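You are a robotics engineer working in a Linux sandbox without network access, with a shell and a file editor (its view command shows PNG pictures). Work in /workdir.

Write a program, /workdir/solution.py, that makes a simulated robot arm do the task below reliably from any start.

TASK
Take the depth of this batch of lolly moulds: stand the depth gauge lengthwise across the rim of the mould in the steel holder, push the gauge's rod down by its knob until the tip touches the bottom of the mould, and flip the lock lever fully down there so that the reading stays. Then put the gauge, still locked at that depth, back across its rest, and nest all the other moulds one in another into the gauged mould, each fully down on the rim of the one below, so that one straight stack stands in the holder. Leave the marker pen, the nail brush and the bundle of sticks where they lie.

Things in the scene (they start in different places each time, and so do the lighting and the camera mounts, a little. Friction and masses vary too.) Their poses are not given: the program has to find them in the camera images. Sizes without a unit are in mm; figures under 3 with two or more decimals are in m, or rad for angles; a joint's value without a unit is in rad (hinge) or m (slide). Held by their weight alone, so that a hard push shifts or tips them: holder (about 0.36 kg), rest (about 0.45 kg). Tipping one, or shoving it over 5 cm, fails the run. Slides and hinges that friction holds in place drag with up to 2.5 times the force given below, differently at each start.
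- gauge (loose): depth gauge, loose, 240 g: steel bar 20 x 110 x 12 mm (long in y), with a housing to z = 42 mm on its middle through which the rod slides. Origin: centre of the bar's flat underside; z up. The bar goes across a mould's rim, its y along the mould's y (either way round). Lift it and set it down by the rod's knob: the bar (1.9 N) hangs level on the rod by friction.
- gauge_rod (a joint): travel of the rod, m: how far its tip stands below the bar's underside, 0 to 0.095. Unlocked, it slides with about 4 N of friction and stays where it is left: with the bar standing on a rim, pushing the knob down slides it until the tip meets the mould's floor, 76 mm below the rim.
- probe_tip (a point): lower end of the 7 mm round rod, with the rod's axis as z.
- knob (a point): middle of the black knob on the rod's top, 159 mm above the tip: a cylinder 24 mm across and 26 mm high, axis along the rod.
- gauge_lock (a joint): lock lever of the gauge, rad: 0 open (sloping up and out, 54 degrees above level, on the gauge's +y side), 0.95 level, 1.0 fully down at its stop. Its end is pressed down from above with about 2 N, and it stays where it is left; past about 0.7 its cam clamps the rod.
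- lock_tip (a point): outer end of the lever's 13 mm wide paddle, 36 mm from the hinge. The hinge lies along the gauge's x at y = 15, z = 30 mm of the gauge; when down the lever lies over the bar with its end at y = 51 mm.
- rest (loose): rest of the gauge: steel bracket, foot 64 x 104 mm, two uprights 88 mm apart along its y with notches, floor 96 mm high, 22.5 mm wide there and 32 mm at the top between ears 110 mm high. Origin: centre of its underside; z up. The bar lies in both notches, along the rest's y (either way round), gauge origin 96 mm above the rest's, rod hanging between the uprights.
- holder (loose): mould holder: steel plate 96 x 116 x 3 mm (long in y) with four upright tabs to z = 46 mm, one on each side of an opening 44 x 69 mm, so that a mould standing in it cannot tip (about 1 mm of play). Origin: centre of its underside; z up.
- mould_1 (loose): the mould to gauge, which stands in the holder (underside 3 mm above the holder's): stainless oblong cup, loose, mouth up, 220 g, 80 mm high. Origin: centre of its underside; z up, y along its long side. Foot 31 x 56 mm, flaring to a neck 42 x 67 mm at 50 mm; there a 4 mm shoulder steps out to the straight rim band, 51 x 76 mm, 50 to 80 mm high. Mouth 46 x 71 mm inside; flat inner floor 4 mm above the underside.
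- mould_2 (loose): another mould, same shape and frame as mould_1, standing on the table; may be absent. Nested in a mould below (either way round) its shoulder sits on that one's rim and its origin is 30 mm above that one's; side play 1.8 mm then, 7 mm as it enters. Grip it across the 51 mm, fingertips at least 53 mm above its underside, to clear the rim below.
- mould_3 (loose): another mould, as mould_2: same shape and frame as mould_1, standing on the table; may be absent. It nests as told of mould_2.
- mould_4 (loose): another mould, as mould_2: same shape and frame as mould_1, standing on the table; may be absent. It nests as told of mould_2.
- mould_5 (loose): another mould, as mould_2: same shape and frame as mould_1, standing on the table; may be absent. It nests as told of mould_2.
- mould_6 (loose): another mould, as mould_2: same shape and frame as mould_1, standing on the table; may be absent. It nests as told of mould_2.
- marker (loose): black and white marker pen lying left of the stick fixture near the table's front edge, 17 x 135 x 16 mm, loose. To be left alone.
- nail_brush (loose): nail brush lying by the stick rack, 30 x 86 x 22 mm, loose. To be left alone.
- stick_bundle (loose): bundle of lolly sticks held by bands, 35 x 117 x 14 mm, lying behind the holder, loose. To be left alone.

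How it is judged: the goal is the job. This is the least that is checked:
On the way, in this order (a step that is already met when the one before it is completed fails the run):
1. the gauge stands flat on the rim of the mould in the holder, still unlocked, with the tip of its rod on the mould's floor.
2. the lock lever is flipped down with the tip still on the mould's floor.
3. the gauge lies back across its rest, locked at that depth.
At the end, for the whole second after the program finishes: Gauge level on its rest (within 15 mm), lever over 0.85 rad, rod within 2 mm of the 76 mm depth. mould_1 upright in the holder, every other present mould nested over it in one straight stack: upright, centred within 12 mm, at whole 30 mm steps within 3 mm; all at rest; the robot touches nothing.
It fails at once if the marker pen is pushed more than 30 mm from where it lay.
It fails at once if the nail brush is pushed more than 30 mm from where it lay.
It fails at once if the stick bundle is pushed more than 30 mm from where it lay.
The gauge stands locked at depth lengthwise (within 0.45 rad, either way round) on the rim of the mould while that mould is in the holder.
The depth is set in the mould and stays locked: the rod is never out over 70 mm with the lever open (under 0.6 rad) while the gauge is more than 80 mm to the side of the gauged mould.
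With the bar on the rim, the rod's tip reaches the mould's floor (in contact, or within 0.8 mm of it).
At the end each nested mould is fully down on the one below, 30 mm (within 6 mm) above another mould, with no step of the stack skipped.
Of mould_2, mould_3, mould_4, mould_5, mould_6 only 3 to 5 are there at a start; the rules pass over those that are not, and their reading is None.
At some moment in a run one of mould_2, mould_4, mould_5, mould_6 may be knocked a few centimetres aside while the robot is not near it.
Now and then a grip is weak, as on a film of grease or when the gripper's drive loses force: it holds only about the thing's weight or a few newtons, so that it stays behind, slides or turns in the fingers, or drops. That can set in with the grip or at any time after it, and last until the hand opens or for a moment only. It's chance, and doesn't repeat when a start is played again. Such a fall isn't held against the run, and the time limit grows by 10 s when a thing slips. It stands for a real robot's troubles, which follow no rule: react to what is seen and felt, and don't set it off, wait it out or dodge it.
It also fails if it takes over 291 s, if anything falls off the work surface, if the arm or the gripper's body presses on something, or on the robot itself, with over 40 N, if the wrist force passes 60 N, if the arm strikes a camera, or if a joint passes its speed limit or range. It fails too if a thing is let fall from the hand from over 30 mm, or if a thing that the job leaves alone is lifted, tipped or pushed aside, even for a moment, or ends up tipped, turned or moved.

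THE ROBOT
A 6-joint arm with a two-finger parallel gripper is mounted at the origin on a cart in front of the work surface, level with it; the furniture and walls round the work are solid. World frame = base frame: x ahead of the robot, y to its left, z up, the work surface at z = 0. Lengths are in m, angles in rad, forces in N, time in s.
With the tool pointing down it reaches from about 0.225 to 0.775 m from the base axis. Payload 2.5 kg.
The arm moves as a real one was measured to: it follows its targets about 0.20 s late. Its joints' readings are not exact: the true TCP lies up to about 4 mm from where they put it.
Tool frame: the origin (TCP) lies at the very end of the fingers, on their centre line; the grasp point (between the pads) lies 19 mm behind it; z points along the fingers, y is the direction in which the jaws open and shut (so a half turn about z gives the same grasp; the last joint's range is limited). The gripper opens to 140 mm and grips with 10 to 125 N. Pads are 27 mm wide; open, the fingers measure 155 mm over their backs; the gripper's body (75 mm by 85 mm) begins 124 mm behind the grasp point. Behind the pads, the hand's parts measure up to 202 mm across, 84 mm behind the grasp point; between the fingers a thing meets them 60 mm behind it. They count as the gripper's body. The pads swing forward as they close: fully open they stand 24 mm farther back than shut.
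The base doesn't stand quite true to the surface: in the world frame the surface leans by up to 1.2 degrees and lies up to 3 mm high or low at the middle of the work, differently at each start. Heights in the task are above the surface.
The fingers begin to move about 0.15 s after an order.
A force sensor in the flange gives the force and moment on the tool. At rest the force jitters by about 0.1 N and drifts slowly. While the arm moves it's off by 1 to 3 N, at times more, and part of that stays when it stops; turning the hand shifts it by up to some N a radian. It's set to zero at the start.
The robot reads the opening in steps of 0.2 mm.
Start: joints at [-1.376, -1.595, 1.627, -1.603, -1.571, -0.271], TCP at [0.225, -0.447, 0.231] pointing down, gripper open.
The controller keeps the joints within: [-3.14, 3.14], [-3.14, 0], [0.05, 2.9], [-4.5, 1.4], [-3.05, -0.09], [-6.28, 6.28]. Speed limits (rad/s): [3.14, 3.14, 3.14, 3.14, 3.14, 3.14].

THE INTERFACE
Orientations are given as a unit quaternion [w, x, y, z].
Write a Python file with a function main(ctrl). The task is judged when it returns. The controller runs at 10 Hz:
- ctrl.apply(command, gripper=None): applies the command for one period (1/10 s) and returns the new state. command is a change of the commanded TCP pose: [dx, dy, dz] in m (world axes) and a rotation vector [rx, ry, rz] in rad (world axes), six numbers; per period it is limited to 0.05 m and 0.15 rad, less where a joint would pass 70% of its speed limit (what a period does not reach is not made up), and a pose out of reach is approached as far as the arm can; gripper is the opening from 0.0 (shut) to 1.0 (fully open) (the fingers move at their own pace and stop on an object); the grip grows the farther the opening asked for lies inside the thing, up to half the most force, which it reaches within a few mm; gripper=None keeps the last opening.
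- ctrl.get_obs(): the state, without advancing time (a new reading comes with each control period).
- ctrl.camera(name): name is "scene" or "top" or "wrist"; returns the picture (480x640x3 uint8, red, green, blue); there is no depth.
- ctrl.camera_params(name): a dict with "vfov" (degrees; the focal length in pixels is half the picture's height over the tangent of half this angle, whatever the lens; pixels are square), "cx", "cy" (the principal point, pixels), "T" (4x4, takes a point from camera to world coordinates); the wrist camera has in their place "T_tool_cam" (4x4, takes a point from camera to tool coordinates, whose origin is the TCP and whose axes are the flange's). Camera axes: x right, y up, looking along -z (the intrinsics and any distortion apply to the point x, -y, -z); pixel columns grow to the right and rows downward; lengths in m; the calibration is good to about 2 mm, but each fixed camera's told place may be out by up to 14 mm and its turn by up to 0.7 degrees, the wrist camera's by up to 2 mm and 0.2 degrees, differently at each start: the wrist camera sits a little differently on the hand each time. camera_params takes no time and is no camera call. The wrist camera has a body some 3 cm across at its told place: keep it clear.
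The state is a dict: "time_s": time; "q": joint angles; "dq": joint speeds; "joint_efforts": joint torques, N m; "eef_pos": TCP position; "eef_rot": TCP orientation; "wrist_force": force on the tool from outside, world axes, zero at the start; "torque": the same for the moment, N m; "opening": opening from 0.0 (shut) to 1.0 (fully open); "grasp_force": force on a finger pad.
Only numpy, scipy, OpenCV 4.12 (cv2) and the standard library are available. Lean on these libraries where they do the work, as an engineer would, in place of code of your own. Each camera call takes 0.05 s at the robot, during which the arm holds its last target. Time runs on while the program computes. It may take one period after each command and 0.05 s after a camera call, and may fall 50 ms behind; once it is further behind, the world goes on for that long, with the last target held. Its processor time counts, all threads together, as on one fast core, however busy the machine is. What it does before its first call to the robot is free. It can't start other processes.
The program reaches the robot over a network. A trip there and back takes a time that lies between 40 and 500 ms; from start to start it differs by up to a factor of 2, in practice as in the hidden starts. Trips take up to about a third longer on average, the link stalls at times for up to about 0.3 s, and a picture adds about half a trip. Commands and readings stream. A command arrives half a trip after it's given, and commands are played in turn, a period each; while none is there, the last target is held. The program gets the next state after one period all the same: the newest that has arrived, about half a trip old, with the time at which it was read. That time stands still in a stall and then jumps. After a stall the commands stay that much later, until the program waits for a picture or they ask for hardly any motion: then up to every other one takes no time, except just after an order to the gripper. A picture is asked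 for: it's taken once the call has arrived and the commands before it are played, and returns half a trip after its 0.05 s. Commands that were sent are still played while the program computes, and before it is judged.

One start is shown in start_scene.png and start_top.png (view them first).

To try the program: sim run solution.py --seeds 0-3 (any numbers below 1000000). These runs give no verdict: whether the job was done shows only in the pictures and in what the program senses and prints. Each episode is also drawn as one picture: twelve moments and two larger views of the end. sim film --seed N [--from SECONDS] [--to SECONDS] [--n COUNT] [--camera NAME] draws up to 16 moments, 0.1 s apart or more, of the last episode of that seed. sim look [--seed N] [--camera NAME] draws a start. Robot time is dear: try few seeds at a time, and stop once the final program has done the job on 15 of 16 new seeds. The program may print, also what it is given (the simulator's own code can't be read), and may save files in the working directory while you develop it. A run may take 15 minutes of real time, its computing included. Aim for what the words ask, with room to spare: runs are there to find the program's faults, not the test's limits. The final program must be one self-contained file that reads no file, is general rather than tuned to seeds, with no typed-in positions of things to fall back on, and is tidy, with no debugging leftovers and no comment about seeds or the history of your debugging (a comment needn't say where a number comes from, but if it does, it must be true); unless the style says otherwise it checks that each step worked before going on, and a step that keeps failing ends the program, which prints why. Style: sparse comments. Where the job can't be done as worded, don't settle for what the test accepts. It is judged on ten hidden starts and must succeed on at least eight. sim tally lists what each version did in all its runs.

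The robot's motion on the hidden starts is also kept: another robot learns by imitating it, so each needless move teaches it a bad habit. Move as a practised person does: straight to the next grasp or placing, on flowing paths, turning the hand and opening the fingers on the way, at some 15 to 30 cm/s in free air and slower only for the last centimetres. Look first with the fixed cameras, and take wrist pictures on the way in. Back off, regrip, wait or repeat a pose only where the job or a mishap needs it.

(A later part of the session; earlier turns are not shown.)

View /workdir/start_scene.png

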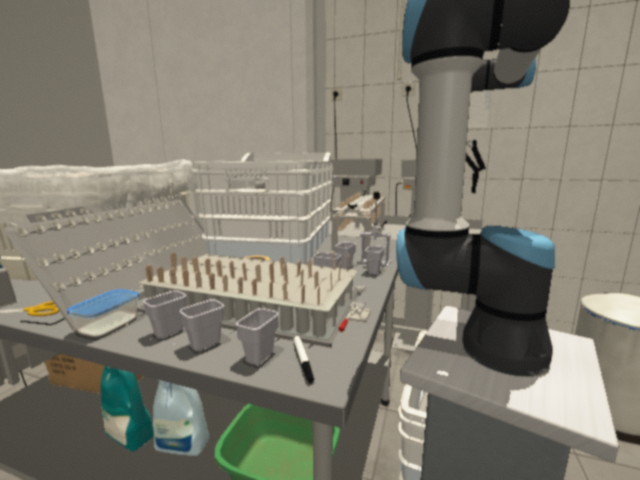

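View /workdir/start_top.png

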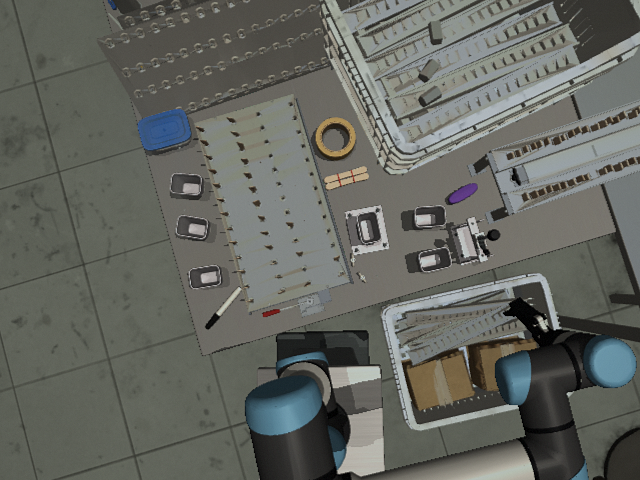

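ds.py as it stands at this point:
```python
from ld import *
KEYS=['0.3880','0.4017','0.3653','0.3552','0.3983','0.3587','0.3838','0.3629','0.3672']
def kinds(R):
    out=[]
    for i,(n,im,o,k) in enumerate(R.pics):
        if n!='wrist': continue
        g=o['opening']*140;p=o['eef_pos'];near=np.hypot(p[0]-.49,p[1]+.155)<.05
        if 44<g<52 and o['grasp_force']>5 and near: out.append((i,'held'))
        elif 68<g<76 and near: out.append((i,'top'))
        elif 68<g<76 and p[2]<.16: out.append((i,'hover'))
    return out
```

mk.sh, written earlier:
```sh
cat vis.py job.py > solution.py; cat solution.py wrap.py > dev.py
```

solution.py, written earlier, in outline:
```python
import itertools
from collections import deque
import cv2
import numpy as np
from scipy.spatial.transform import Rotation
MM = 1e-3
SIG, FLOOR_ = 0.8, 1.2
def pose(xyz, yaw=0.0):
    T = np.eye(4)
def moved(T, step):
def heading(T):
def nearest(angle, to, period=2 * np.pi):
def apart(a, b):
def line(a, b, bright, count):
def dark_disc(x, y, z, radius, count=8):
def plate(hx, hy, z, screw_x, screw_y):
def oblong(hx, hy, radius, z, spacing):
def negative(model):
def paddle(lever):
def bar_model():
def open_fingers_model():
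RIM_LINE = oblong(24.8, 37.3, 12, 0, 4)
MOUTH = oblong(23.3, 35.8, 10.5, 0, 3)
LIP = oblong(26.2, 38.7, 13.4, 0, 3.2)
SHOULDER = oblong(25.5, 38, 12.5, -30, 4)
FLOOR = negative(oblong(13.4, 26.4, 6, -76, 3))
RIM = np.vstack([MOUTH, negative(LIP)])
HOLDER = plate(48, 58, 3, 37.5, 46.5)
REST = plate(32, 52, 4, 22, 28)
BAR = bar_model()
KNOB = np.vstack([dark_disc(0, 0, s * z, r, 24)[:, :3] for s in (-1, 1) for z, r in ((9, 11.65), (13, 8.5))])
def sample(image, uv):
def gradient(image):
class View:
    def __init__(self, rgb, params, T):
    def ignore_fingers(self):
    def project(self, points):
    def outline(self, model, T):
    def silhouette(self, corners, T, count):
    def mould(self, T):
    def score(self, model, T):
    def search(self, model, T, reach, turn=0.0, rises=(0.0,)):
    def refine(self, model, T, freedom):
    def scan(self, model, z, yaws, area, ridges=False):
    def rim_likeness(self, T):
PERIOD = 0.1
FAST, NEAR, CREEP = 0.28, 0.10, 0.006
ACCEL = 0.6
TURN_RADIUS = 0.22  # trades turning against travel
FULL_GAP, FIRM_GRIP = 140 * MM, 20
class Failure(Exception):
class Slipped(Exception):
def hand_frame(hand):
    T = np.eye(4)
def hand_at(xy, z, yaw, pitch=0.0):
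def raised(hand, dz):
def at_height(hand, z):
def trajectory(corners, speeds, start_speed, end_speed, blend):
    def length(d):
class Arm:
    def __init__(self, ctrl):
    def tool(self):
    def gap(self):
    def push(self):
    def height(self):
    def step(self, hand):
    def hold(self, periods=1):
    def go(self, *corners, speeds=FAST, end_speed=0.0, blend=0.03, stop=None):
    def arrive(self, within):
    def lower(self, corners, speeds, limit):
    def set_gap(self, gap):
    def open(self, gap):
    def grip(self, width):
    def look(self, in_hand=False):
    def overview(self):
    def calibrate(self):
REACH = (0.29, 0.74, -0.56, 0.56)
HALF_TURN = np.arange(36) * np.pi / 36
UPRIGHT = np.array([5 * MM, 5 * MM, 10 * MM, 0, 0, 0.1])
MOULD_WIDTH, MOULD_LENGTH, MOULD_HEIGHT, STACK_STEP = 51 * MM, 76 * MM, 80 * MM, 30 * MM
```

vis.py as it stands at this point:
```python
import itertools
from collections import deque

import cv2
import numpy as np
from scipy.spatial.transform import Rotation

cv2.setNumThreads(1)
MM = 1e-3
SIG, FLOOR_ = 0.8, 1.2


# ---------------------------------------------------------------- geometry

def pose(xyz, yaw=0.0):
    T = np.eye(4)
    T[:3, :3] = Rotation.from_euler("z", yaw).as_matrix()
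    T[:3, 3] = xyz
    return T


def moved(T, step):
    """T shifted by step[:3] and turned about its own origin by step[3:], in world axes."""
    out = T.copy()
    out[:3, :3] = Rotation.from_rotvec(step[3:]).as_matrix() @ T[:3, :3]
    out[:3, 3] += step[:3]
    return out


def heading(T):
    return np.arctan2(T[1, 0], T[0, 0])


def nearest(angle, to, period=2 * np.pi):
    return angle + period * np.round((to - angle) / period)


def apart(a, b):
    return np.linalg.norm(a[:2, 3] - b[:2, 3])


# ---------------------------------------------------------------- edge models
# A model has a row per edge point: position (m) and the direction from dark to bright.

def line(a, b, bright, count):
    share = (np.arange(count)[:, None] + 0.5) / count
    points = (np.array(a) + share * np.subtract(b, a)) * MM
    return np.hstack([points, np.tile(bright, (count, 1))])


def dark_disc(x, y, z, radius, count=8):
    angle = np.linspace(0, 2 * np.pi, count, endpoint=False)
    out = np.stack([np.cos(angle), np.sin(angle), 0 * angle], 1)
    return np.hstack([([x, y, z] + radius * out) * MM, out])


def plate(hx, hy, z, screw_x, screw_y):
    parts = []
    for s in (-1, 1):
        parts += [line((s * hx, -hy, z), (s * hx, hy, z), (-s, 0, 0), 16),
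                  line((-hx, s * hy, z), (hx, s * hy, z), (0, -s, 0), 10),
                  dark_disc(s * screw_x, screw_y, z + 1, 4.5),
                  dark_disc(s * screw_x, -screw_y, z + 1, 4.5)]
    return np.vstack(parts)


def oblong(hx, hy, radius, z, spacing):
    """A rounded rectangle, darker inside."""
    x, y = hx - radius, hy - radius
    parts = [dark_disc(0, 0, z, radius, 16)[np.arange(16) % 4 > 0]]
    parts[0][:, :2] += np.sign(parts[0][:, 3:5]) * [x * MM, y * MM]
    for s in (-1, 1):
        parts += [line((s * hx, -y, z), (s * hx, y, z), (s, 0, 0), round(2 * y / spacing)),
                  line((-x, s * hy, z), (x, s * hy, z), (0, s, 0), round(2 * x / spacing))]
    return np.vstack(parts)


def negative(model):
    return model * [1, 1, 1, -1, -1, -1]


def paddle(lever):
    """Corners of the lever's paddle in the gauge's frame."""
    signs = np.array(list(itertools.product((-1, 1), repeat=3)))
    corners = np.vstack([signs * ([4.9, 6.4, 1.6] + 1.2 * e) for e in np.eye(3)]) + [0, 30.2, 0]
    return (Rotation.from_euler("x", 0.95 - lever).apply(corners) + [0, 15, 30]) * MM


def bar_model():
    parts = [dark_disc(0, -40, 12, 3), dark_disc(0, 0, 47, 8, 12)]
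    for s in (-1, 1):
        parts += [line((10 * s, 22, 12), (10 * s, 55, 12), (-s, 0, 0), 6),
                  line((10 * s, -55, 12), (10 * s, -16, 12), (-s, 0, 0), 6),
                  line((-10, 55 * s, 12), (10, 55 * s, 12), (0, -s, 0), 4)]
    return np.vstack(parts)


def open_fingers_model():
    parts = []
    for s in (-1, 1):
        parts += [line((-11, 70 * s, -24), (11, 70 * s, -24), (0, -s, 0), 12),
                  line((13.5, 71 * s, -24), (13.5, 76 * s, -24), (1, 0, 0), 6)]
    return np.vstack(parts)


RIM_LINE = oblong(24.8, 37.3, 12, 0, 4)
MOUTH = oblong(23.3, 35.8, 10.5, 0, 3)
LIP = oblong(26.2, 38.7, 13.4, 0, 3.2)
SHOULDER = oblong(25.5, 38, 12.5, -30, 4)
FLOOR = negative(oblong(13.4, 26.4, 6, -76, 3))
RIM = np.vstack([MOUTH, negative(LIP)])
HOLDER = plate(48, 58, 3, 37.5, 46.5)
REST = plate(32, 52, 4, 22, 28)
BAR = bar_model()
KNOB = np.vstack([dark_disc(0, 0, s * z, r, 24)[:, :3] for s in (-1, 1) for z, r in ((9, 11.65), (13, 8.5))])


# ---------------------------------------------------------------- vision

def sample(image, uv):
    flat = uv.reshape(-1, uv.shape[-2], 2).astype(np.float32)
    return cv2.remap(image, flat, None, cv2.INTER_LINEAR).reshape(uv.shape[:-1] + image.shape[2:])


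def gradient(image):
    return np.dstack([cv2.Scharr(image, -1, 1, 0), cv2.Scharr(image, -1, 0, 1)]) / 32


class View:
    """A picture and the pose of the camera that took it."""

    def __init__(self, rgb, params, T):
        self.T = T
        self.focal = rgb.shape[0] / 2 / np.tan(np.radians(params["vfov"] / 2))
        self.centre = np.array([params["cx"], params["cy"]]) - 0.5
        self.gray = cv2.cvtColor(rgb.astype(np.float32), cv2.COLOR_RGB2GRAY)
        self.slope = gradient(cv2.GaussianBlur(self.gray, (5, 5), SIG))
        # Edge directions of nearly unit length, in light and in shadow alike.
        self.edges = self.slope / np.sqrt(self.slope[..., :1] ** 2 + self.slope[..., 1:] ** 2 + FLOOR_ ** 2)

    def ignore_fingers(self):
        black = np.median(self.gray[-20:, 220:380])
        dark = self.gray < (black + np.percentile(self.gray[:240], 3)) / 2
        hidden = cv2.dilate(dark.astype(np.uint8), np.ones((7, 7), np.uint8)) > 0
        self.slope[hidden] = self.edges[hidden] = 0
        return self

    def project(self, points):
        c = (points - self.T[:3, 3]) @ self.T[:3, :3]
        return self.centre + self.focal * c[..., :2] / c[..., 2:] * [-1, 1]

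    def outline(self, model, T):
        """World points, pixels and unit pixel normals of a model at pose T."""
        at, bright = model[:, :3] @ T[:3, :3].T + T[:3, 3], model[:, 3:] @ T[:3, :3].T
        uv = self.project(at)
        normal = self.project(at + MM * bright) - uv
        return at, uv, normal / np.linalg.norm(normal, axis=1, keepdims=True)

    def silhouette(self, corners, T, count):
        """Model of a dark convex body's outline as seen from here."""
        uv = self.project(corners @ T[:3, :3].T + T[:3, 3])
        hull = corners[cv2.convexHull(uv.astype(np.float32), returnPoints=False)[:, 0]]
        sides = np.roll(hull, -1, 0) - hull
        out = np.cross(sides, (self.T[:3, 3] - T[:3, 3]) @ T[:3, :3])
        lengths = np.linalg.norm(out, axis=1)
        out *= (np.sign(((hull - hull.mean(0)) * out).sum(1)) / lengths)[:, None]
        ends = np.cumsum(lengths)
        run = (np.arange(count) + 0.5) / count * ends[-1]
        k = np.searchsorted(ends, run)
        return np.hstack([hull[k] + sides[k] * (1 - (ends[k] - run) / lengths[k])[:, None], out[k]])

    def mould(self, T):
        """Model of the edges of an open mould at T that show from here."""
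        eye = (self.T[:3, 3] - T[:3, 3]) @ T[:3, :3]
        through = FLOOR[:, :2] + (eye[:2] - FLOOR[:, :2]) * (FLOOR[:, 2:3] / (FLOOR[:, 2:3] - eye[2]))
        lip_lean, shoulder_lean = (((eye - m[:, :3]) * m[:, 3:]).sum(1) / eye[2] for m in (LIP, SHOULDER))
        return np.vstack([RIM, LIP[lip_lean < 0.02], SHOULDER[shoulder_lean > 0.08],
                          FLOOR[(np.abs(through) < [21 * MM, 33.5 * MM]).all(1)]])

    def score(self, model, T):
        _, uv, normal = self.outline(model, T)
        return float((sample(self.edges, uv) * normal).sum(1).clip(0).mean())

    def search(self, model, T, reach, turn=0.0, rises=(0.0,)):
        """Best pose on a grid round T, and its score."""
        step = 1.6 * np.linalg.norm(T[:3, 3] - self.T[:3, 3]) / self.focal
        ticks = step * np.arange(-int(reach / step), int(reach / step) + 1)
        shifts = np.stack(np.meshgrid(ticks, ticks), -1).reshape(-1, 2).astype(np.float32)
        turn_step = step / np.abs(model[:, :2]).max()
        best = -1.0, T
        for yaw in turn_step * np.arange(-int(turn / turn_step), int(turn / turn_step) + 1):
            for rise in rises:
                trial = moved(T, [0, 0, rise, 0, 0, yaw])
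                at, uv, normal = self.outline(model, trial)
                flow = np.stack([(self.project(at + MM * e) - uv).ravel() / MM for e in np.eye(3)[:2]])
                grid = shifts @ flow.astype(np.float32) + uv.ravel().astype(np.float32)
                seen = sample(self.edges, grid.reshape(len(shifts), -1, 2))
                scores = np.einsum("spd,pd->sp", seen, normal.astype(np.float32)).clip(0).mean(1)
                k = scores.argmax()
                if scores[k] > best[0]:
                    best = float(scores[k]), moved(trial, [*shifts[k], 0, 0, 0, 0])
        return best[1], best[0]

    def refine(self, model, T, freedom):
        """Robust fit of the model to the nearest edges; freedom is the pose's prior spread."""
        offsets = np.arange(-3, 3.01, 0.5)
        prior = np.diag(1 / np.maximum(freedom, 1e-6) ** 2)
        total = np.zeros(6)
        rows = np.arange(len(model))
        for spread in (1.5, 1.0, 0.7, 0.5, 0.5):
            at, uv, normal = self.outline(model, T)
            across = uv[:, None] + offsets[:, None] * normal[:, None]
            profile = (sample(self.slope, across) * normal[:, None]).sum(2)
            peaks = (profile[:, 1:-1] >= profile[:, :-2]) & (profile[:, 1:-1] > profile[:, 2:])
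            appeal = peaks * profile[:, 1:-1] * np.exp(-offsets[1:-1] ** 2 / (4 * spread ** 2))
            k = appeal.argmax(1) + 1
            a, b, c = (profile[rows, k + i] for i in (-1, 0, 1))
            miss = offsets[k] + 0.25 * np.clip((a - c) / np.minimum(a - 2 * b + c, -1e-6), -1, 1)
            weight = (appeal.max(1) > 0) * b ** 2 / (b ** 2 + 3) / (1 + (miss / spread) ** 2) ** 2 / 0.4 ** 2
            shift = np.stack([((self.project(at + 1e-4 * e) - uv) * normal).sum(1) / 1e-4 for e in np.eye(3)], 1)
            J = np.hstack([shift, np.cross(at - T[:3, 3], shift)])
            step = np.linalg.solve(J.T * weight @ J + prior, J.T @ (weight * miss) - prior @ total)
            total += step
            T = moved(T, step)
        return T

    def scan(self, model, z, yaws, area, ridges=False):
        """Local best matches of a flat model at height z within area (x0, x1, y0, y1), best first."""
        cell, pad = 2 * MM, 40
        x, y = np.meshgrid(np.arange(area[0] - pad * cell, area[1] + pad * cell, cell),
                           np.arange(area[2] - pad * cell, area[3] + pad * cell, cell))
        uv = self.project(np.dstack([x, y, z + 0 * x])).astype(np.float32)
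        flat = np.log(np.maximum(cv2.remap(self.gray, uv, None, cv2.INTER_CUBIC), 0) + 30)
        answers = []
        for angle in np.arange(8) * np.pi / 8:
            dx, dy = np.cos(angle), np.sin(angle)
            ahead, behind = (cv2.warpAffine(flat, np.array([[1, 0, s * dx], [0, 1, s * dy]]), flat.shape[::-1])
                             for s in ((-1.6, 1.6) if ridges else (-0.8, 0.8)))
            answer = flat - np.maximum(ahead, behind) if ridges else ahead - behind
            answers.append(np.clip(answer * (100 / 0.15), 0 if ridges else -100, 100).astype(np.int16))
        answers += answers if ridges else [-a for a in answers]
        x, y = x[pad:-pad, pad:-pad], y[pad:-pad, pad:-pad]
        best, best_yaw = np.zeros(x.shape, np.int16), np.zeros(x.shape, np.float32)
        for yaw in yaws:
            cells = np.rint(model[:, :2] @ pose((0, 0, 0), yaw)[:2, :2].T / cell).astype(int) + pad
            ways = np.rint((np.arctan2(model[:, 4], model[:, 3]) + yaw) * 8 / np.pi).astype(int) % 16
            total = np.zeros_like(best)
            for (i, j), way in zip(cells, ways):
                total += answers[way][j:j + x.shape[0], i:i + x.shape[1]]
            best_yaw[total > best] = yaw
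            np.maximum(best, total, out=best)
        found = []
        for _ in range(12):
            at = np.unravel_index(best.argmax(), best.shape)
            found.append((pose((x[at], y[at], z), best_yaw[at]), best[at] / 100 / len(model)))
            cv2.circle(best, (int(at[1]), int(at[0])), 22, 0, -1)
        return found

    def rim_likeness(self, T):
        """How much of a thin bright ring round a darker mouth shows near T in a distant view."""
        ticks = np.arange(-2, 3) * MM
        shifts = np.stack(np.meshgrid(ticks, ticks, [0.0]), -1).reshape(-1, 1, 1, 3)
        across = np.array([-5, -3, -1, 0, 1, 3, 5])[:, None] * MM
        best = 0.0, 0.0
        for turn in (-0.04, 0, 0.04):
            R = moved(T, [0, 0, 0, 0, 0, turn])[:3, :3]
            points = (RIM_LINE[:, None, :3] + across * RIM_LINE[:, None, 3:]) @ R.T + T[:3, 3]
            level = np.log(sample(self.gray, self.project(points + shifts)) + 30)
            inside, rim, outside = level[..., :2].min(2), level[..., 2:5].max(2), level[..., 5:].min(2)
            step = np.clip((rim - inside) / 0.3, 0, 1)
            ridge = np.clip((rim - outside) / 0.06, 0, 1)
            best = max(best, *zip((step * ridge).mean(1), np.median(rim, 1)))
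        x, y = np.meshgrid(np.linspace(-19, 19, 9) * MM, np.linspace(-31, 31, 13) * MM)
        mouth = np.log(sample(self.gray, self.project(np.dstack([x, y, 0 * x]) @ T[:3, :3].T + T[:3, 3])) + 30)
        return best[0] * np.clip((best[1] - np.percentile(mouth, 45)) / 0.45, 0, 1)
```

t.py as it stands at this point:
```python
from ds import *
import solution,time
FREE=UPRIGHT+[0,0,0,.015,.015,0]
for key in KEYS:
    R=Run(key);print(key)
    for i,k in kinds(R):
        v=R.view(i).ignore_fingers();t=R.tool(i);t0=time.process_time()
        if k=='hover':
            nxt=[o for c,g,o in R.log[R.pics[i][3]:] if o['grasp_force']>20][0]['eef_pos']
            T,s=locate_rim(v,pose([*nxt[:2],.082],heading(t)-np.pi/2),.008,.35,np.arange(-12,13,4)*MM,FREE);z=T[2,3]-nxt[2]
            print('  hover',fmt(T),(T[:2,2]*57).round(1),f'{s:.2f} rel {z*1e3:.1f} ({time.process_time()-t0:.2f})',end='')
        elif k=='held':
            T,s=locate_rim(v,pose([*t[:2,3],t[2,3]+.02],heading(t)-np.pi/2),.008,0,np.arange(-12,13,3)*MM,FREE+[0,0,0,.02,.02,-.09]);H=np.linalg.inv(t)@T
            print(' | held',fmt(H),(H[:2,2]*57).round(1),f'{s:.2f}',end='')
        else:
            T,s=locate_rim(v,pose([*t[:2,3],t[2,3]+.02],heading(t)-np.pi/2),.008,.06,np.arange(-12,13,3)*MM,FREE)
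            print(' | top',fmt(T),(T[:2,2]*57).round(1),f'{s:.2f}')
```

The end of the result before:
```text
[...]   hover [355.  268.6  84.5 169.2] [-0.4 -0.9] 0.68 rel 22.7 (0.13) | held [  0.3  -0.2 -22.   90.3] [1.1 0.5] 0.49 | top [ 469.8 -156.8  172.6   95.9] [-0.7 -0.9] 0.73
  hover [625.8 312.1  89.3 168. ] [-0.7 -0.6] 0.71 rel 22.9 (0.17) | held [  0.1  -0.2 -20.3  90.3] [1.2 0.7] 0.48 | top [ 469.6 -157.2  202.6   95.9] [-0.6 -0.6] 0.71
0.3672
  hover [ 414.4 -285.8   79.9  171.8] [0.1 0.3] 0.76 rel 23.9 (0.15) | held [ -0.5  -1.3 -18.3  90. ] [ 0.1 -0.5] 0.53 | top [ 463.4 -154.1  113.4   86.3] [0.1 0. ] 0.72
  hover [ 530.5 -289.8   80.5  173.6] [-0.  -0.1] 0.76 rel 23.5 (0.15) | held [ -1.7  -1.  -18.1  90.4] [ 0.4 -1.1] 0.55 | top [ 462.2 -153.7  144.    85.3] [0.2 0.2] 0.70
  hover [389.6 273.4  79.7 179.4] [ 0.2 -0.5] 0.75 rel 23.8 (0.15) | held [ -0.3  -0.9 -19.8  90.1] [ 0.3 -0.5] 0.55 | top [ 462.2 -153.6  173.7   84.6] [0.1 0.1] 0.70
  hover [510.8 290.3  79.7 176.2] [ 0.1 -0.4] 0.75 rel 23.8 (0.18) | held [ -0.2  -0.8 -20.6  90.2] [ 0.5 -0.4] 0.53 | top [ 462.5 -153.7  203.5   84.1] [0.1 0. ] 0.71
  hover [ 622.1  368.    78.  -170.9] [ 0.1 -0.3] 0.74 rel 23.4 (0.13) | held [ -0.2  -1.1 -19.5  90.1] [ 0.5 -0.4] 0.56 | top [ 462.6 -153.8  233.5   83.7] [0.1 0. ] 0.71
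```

```bash
cd /workdir; cat > t.py <<'E'
from ds import *
FREE=UPRIGHT+[0,0,0,.015,.015,0];r=[]
for key,n in [('0.3983',0),('0.3672',0),('0.3552',3)]:
    R=Run(key);i=[i for i,k in kinds(R) if k=='held'][n]
    v=R.view(i).ignore_fingers();t=R.tool(i)
    T,s=locate_rim(v,pose([*t[:2,3],t[2,3]+.02],heading(t)-np.pi/2),.008,0,np.arange(-12,13,3)*MM,FREE+[0,0,0,.02,.02,-.09])
    r.append(R.draw(i,[(v.mould(T),T)],105,3))
    e=np.dstack([v.edges*120+128,v.edges[...,:1]*0+128]).astype('u1');R.pics[i]=('wrist',e,*R.pics[i][2:]);r.append(R.draw(i,[(v.mould(T),T)],105,3))
grid(r[::2]+r[1::2],3)
E
python3 t.py
```

View /workdir/m.png

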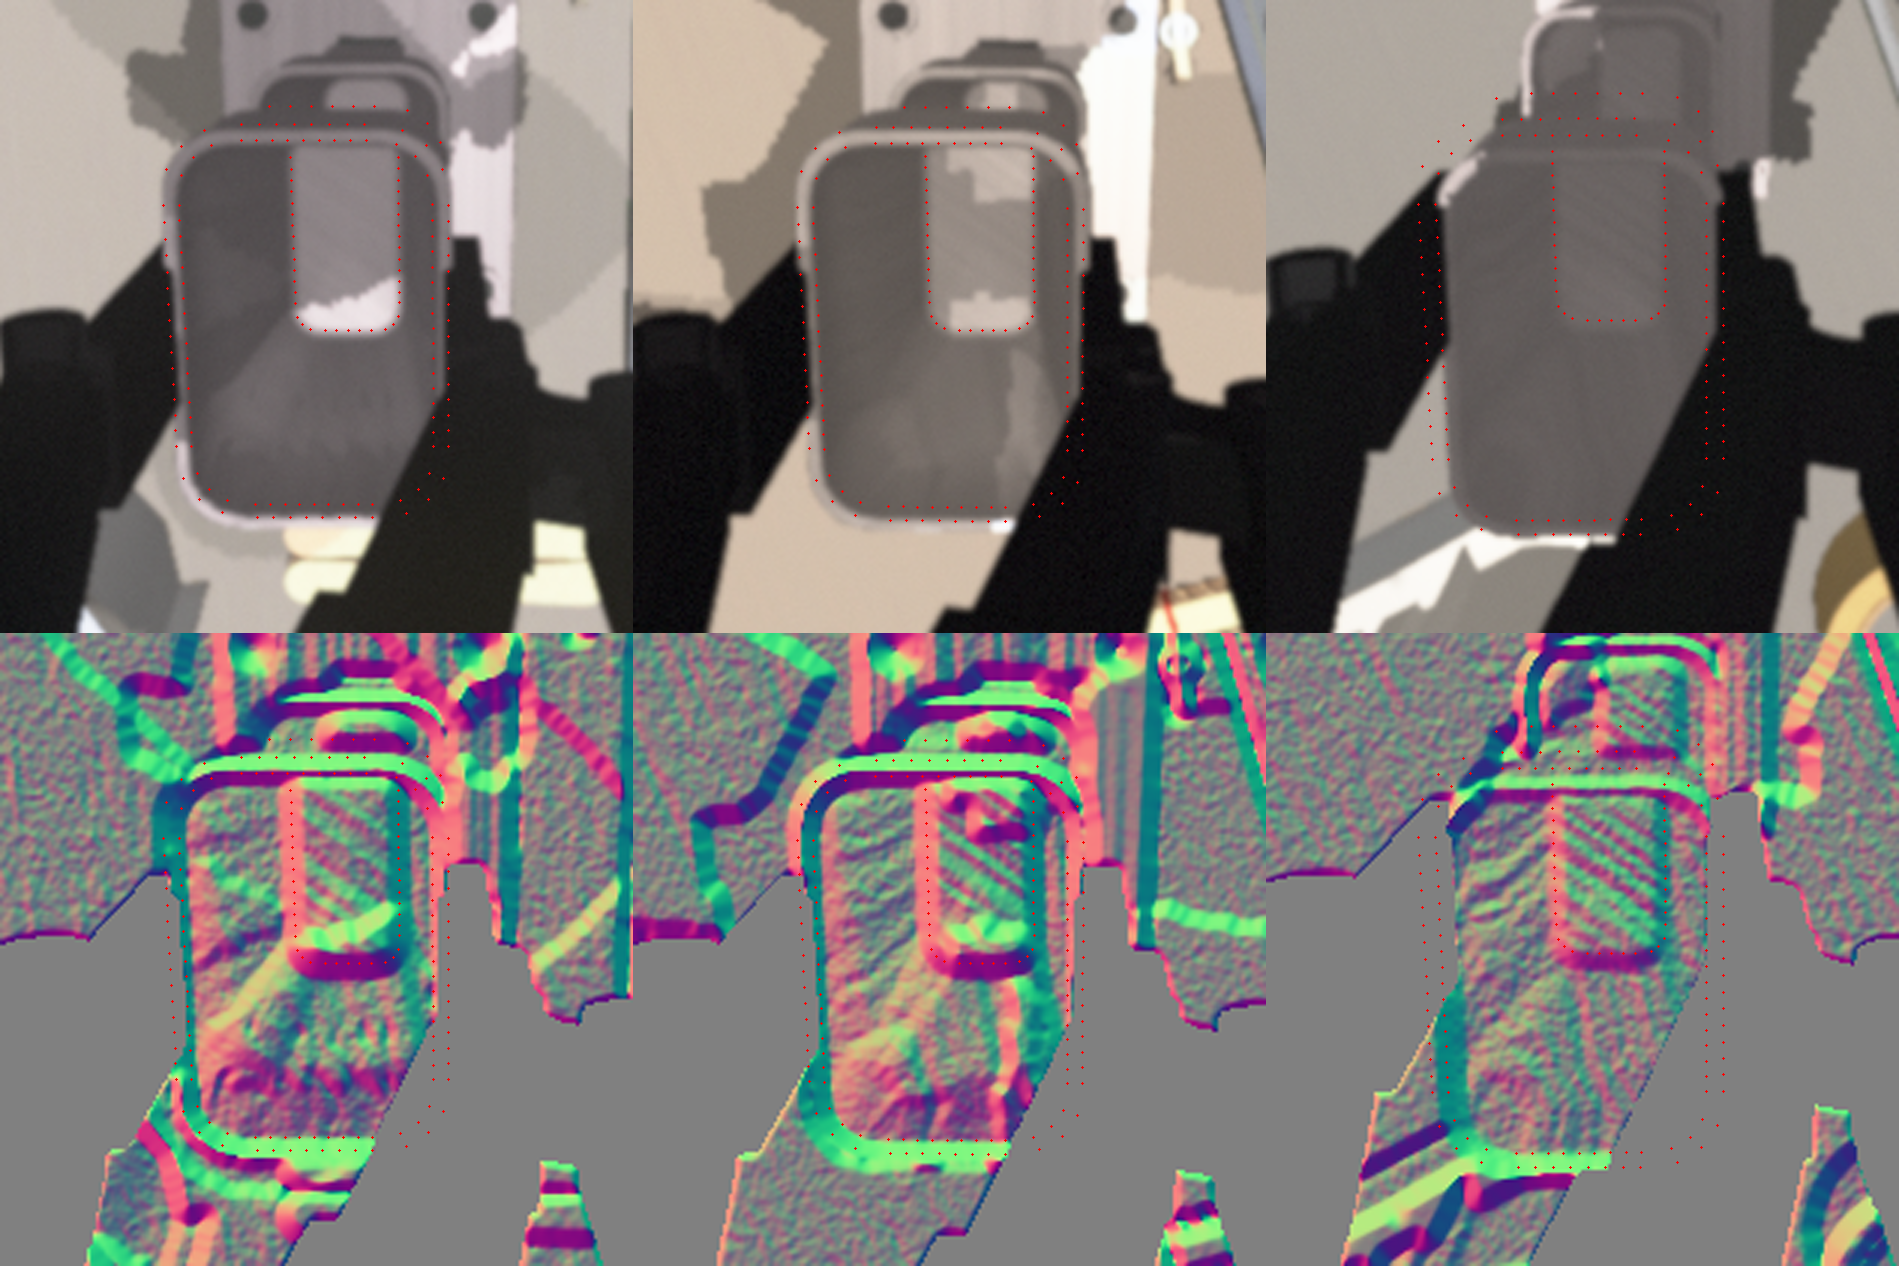

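```bash
cd /workdir; python3 - <<'E'
s=open('vis.py').read()
s=s.replace("        self.edges = self.slope / np.sqrt(self.slope[..., :1] ** 2 + self.slope[..., 1:] ** 2 + FLOOR_ ** 2)\n","""        crest = cv2.dilate(self.slope[..., 0] ** 2 + self.slope[..., 1] ** 2, np.ones((3, 3), np.uint8))
        self.edges = self.slope / np.sqrt(crest + FLOOR_ ** 2)[..., None]
""")
s=s.replace("self.slope[hidden] = self.edges[hidden] = 0","self.slope[hidden], self.edges[hidden] = np.nan, 0").replace("np.ones((7, 7)","np.ones((5, 5)")
s=s.replace("            appeal = peaks *","            profile = np.nan_to_num(profile)\n            appeal = peaks *")
s=s.replace("(1.5, 1.0, 0.7, 0.5, 0.5)","(2.0, 1.5, 1.0, 0.7, 0.5, 0.5)").replace("np.arange(-3, 3.01, 0.5)","np.arange(-4, 4.01, 0.5)")
open('vis.py','w').write(s)
E
sh mk.sh
cat > t.py <<'E'
from ds import *
import solution,time
FREE=UPRIGHT+[0,0,0,.015,.015,0]
for key in KEYS:
    R=Run(key);print(key)
    for i,k in kinds(R):
        v=R.view(i).ignore_fingers();t=R.tool(i);t0=time.process_time()
        if k=='hover':
            nxt=[o for c,g,o in R.log[R.pics[i][3]:] if o['grasp_force']>20][0]['eef_pos']
            T,s=locate_rim(v,pose([*nxt[:2],.082],heading(t)-np.pi/2),.008,.35,np.arange(-8,9,8)*MM,FREE);z=T[2,3]-nxt[2]
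            print('  hover',fmt(T),(T[:2,2]*57).round(1),f'{s:.2f} rel {z*1e3:.1f}',end='')
        elif k=='held':
            T,s=locate_rim(v,pose([*t[:2,3],t[2,3]+.02],heading(t)-np.pi/2),.008,0,np.arange(-16,9,4)*MM,FREE+[0,0,0,.02,.02,-.09]);H=np.linalg.inv(t)@T
            print(' | held',fmt(H),(H[:2,2]*57).round(1),f'{s:.2f}',end='')
        else:
            T,s=locate_rim(v,pose([*t[:2,3],t[2,3]+.02],heading(t)-np.pi/2),.008,.06,np.arange(-12,13,4)*MM,FREE)
            print(' | top',fmt(T),(T[:2,2]*57).round(1),f'{s:.2f}')
E
python3 t.py
```

```text
0.3880
  hover [ 535.6 -280.1   79.4  177.7] [-0.6 -0.5] 0.60 rel 20.0 | held [ -0.3  -0.  -21.4  90.1] [0.6 0.3] 0.40 | top [ 500.  -161.6  113.7   81. ] [-0.6 -0.4] 0.62
  hover [ 407.8 -290.8   80.5  171.4] [-0.6 -0.5] 0.62 rel 20.1 | held [ -0.8  -0.1 -19.7  90.5] [0.6 0.5] 0.39 | top [ 500.1 -161.4  144.2   80.9] [-0.3 -0.3] 0.60
  hover [ 511.8  295.8   87.1 -173.8] [-0.4 -0.8] 0.62 rel 20.9 | held [  0.1  -0.  -21.1  90.1] [0.8 0.3] 0.40 | top [ 497.3 -161.3  174.2   81. ] [-0.2 -0.3] 0.62
  hover [ 401.4  289.9   86.8 -175.6] [-0.4 -0.7] 0.62 rel 20.4 | held [ -0.1  -0.1 -20.   90.4] [0.9 0.3] 0.39 | top [ 497.6 -160.9  204.2   82.8] [-0.3 -0.3] 0.61
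  hover [ 624.5  316.    87.6 -169.6] [-0.4 -0.8] 0.62 rel 20.7 | held [  0.1   0.1 -21.5  89.9] [0.6 0.4] 0.37 | top [ 497.7 -161.   234.3   83.5] [-0.3 -0.3] 0.60
0.4017
  hover [ 533.1 -270.6   79.  -174. ] [0.5 0.2] 0.71 rel 23.9 | held [  0.2  -0.  -24.6  90.2] [-0.2 -0.7] 0.43 | top [ 498.6 -145.2  113.   104.1] [0.5 0.2] 0.64
  hover [ 407.  -292.2   81.1  175.3] [0.4 0.3] 0.69 rel 14.4 | held [ -1.4  -0.  -15.3  90. ] [-0.5 -0.5] 0.44 | top [ 498.8 -145.1  143.1  104.3] [0.6 0.3] 0.62
  hover [ 393.4  270.2   79.7 -167.6] [ 0.6 -0.2] 0.71 rel 23.7 | held [  0.3  -0.  -24.7  90.4] [ 0.2 -0.6] 0.45 | top [ 499.5 -145.1  173.   103.6] [0.5 0.2] 0.63
  hover [ 481.3  329.2   79.3 -171.9] [ 0.8 -0.2] 0.34 rel 23.3  hover [ 481.3  329.1   80.2 -172. ] [ 0.7 -0.2] 0.34 rel 24.2  hover [ 481.5  329.5   79.5 -172.1] [ 0.7 -0.2] 0.71 rel 23.5 | held [  0.3  -0.  -24.1  90.4] [ 0.  -0.6] 0.45 | top [ 499.6 -144.8  203.4  102.8] [0.7 0.1] 0.61
  hover [ 626.9  338.8   77.2 -178.8] [ 0.5 -0.3] 0.70 rel 14.5 | held [ -0.4  -0.  -16.   89. ] [-0.1 -0.6] 0.45 | top [ 500.4 -144.2  233.3  104.3] [0.7 0. ] 0.62
0.3653
  hover [ 409.5 -293.8   75.  -179.1] [-0.4 -1.1] 0.67 rel 23.2 | held [  0.2   0.1 -23.9  89.8] [0.4 0.1] 0.48 | top [ 484.7 -158.   110.9  101.1] [-0.5 -0.6] 0.68
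  hover [390.3 281.5  83.  170.6] [-0.4 -1.3] 0.70 rel 22.4 | held [  0.5   0.1 -22.7  89.9] [1. 0.] 0.46 | top [ 485.2 -158.2  141.   101.2] [-0.4 -0.6] 0.68
  hover [ 504.   315.9   83.3 -170.8] [-0.2 -1.5] 0.68 rel 22.4 | held [  0.4  -0.2 -23.9  89.9] [ 0.8 -0.5] 0.52 | top [ 485.1 -158.5  170.7  101.2] [-0.5 -0.6] 0.66
  hover [ 606.1  344.3   85.  -173.2] [-0.2 -1.4] 0.53 rel 21.7 | held [  0.2   0.1 -23.1  90.1] [0.8 0.3] 0.45 | top [ 485.6 -158.9  201.1  100.8] [-0.4 -0.5] 0.66
0.3552
  hover [ 528.4 -286.4   76.2  177.8] [-1.6 -0.1] 0.63 rel 23.5 | held [  0.1  -0.1 -24.4  90. ] [0.2 1.1] 0.39 | top [ 482.  -155.7  109.6   83.8] [-1.3 -0.1] 0.58
  hover [386.6 271.3  77.3 170.6] [-1.5 -0.7] 0.60 rel 22.3 | held [  0.   -0.1 -21.3  90. ] [0.7 0.1] 0.44 | top [ 482.9 -156.3  139.7   84.6] [-1.2 -0.1] 0.60
  hover [ 508.1  317.8   80.  -173.3] [-1.3 -0.9] 0.61 rel 22.7 | held [  0.2  -0.  -23.1  90. ] [0.4 0.5] 0.39 | top [ 481.3 -155.4  169.8   83.9] [-1.  -0.2] 0.58
  hover [ 614.8  380.    68.9 -170.7] [-0.4 -0.8] 0.35 rel 8.2 | held [ 7.3  2.7  0.6 89.8] [1.  0.5] 0.19 | top [ 476.7 -155.2  232.3   81.9] [-0.7 -0. ] 0.33
0.3983
  hover [ 536.3 -291.8   83.4 -179.8] [0.2 0.6] 0.69 rel 24.1 | held [  0.   -0.1 -24.7  90. ] [-0.4 -0.5] 0.46 | top [ 509.1 -147.8  116.4  105.1] [0.4 0.2] 0.66
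  hover [ 406.1 -286.9   85.4 -167.9] [0.2 0.5] 0.69 rel 24.0 | held [ -0.5  -0.1 -23.8  90.4] [-0.5 -0.4] 0.45 | top [ 509.5 -147.8  146.9  105. ] [0.3 0.3] 0.64
  hover [392.1 290.7  82.2 173.3] [ 0.4 -0.1] 0.68 rel 23.7 | held [  0.5  -0.1 -24.9  89.8] [-0.  -0.4] 0.48 | top [ 509.8 -147.7  177.2  104.6] [0.4 0.3] 0.62
  hover [ 510.   307.4   81.4 -177.4] [ 0.3 -0.1] 0.66 rel 23.7 | held [  0.3  -0.3 -23.9  90. ] [ 0.1 -0.5] 0.47 | top [ 510.4 -148.   207.   104.3] [0.4 0.1] 0.62
  hover [ 621.2  339.1   80.6 -175.2] [ 0.3 -0.2] 0.65 rel 23.3 | held [  0.1  -0.3 -23.4  90.4] [ 0.1 -0.5] 0.46 | top [ 510.5 -148.1  237.1  104.1] [0.4 0.2] 0.63
0.3587
  hover [ 535.9 -281.    75.  -171.9] [-0.5 -0.3] 0.70 rel 23.4 | held [  0.1  -0.2 -23.5  90. ] [0.7 0.1] 0.49 | top [ 510.9 -151.2  110.5   98.4] [-0.2 -1. ] 0.67
  hover [ 410.8 -294.5   74.9  171. ] [-0.3 -0.4] 0.70 rel 23.6 | held [ -0.6  -0.3 -22.8  90.3] [ 0.7 -0. ] 0.50 | top [ 511.1 -151.7  140.7   98.2] [-0.2 -1. ] 0.65
  hover [385.1 271.7  83.6 177.4] [-0.2 -0.5] 0.70 rel 23.3 | held [  0.4  -0.2 -24.   90. ] [1.2 0. ] 0.49 | top [ 511.9 -152.1  170.7   98.6] [-0.2 -0.9] 0.65
  hover [ 627.2  333.1   85.5 -174.1] [-0.3 -0.8] 0.71 rel 23.2 | held [  0.4  -0.1 -24.3  90. ] [1.1 0.2] 0.48 | top [ 512.5 -152.2  200.7   99.2] [-0.2 -0.9] 0.65
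0.3838
  hover [ 530.9 -289.6   80.5  174.4] [ 0.4 -0.1] 0.68 rel 23.8 | held [  0.3  -0.2 -24.5  90.1] [ 0.  -0.6] 0.50 | top [ 480.  -151.3  115.6  106.3] [ 0.6 -0. ] 0.65
  hover [ 427.3 -251.3   82.1  168.5] [ 0.4 -0.3] 0.68 rel 23.8 | held [ -0.6  -0.1 -24.   90.2] [-0.2 -0.3] 0.45 | top [ 481.  -151.6  145.1  106.4] [ 0.6 -0.2] 0.66
  hover [ 400.9  270.6   83.4 -175.4] [ 0.6 -0.8] 0.68 rel 23.3 | held [  0.5  -0.1 -24.6  90.2] [ 0.3 -0.5] 0.47 | top [ 481.7 -151.6  175.5  106.6] [ 0.4 -0.1] 0.64
  hover [ 514.2  295.1   83.5 -174.7] [ 0.6 -0.3] 0.67 rel 23.5 | held [  0.5  -0.1 -23.5  90.1] [ 0.5 -0.4] 0.46 | top [ 482.6 -151.9  205.2  106.7] [ 0.6 -0.2] 0.65
  hover [ 625.6  337.6   81.9 -176.9] [ 0.5 -0.5] 0.68 rel 23.6 | held [  0.3  -0.1 -24.   90. ] [ 0.4 -0.3] 0.47 | top [ 483.  -151.8  236.   106.6] [0.6 0. ] 0.62
0.3629
  hover [ 413.7 -282.    77.3  172. ] [-0.6 -0.2] 0.67 rel 23.0 | held [  0.   -0.3 -21.6  90.5] [0.9 0.4] 0.42 | top [ 468.4 -154.9  112.6   94.9] [-0.7 -0.7] 0.64
  hover [507.9 290.1  87.  172.7] [-0.7 -0.8] 0.65 rel 22.5 | held [  0.4  -0.2 -22.2  90.4] [1.3 0.6] 0.43 | top [ 468.3 -154.9  142.8   95.3] [-0.7 -0.6] 0.62
  hover [355.  268.6  84.4 169.2] [-0.5 -1. ] 0.60 rel 22.6 | held [  0.3  -0.3 -21.6  90.4] [1.2 0.4] 0.42 | top [ 469.8 -156.8  172.7   95.9] [-0.7 -1. ] 0.65
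  hover [625.8 312.1  89.2 168. ] [-0.7 -0.7] 0.64 rel 22.8 | held [  0.6  -0.  -23.9  90.2] [0.9 0.6] 0.41 | top [ 469.5 -157.2  202.6   95.9] [-0.7 -0.6] 0.62
0.3672
  hover [ 414.4 -285.8   79.9  171.8] [0.1 0.3] 0.70 rel 23.9 | held [  0.2  -0.1 -25.   90.6] [-0.4 -0. ] 0.45 | top [ 463.4 -154.1  113.4   86.3] [0. 0.] 0.64
  hover [ 530.5 -289.8   80.5  173.6] [-0.  -0.1] 0.69 rel 23.5 | held [ -1.2  -0.3 -23.7  91.1] [-0.2 -0.9] 0.44 | top [ 462.3 -153.7  143.9   85.2] [0.1 0.2] 0.63
  hover [389.6 273.4  79.6 179.4] [ 0.2 -0.5] 0.70 rel 23.8 | held [  0.4  -0.2 -24.2  90.4] [ 0.1 -0.2] 0.46 | top [ 462.2 -153.6  173.9   84.7] [0.1 0. ] 0.63
  hover [510.8 290.3  79.7 176.2] [ 0.2 -0.4] 0.68 rel 23.8 | held [  0.4  -0.1 -23.7  90.5] [ 0.1 -0.1] 0.46 | top [ 462.4 -153.6  203.7   84.1] [0.1 0. ] 0.64
  hover [ 622.1  367.9   78.  -170.9] [ 0.1 -0.3] 0.68 rel 23.5 | held [  0.3  -0.2 -24.6  90.5] [ 0.1 -0. ] 0.46 | top [ 462.6 -153.9  233.5   83.7] [0.1 0. ] 0.65
```

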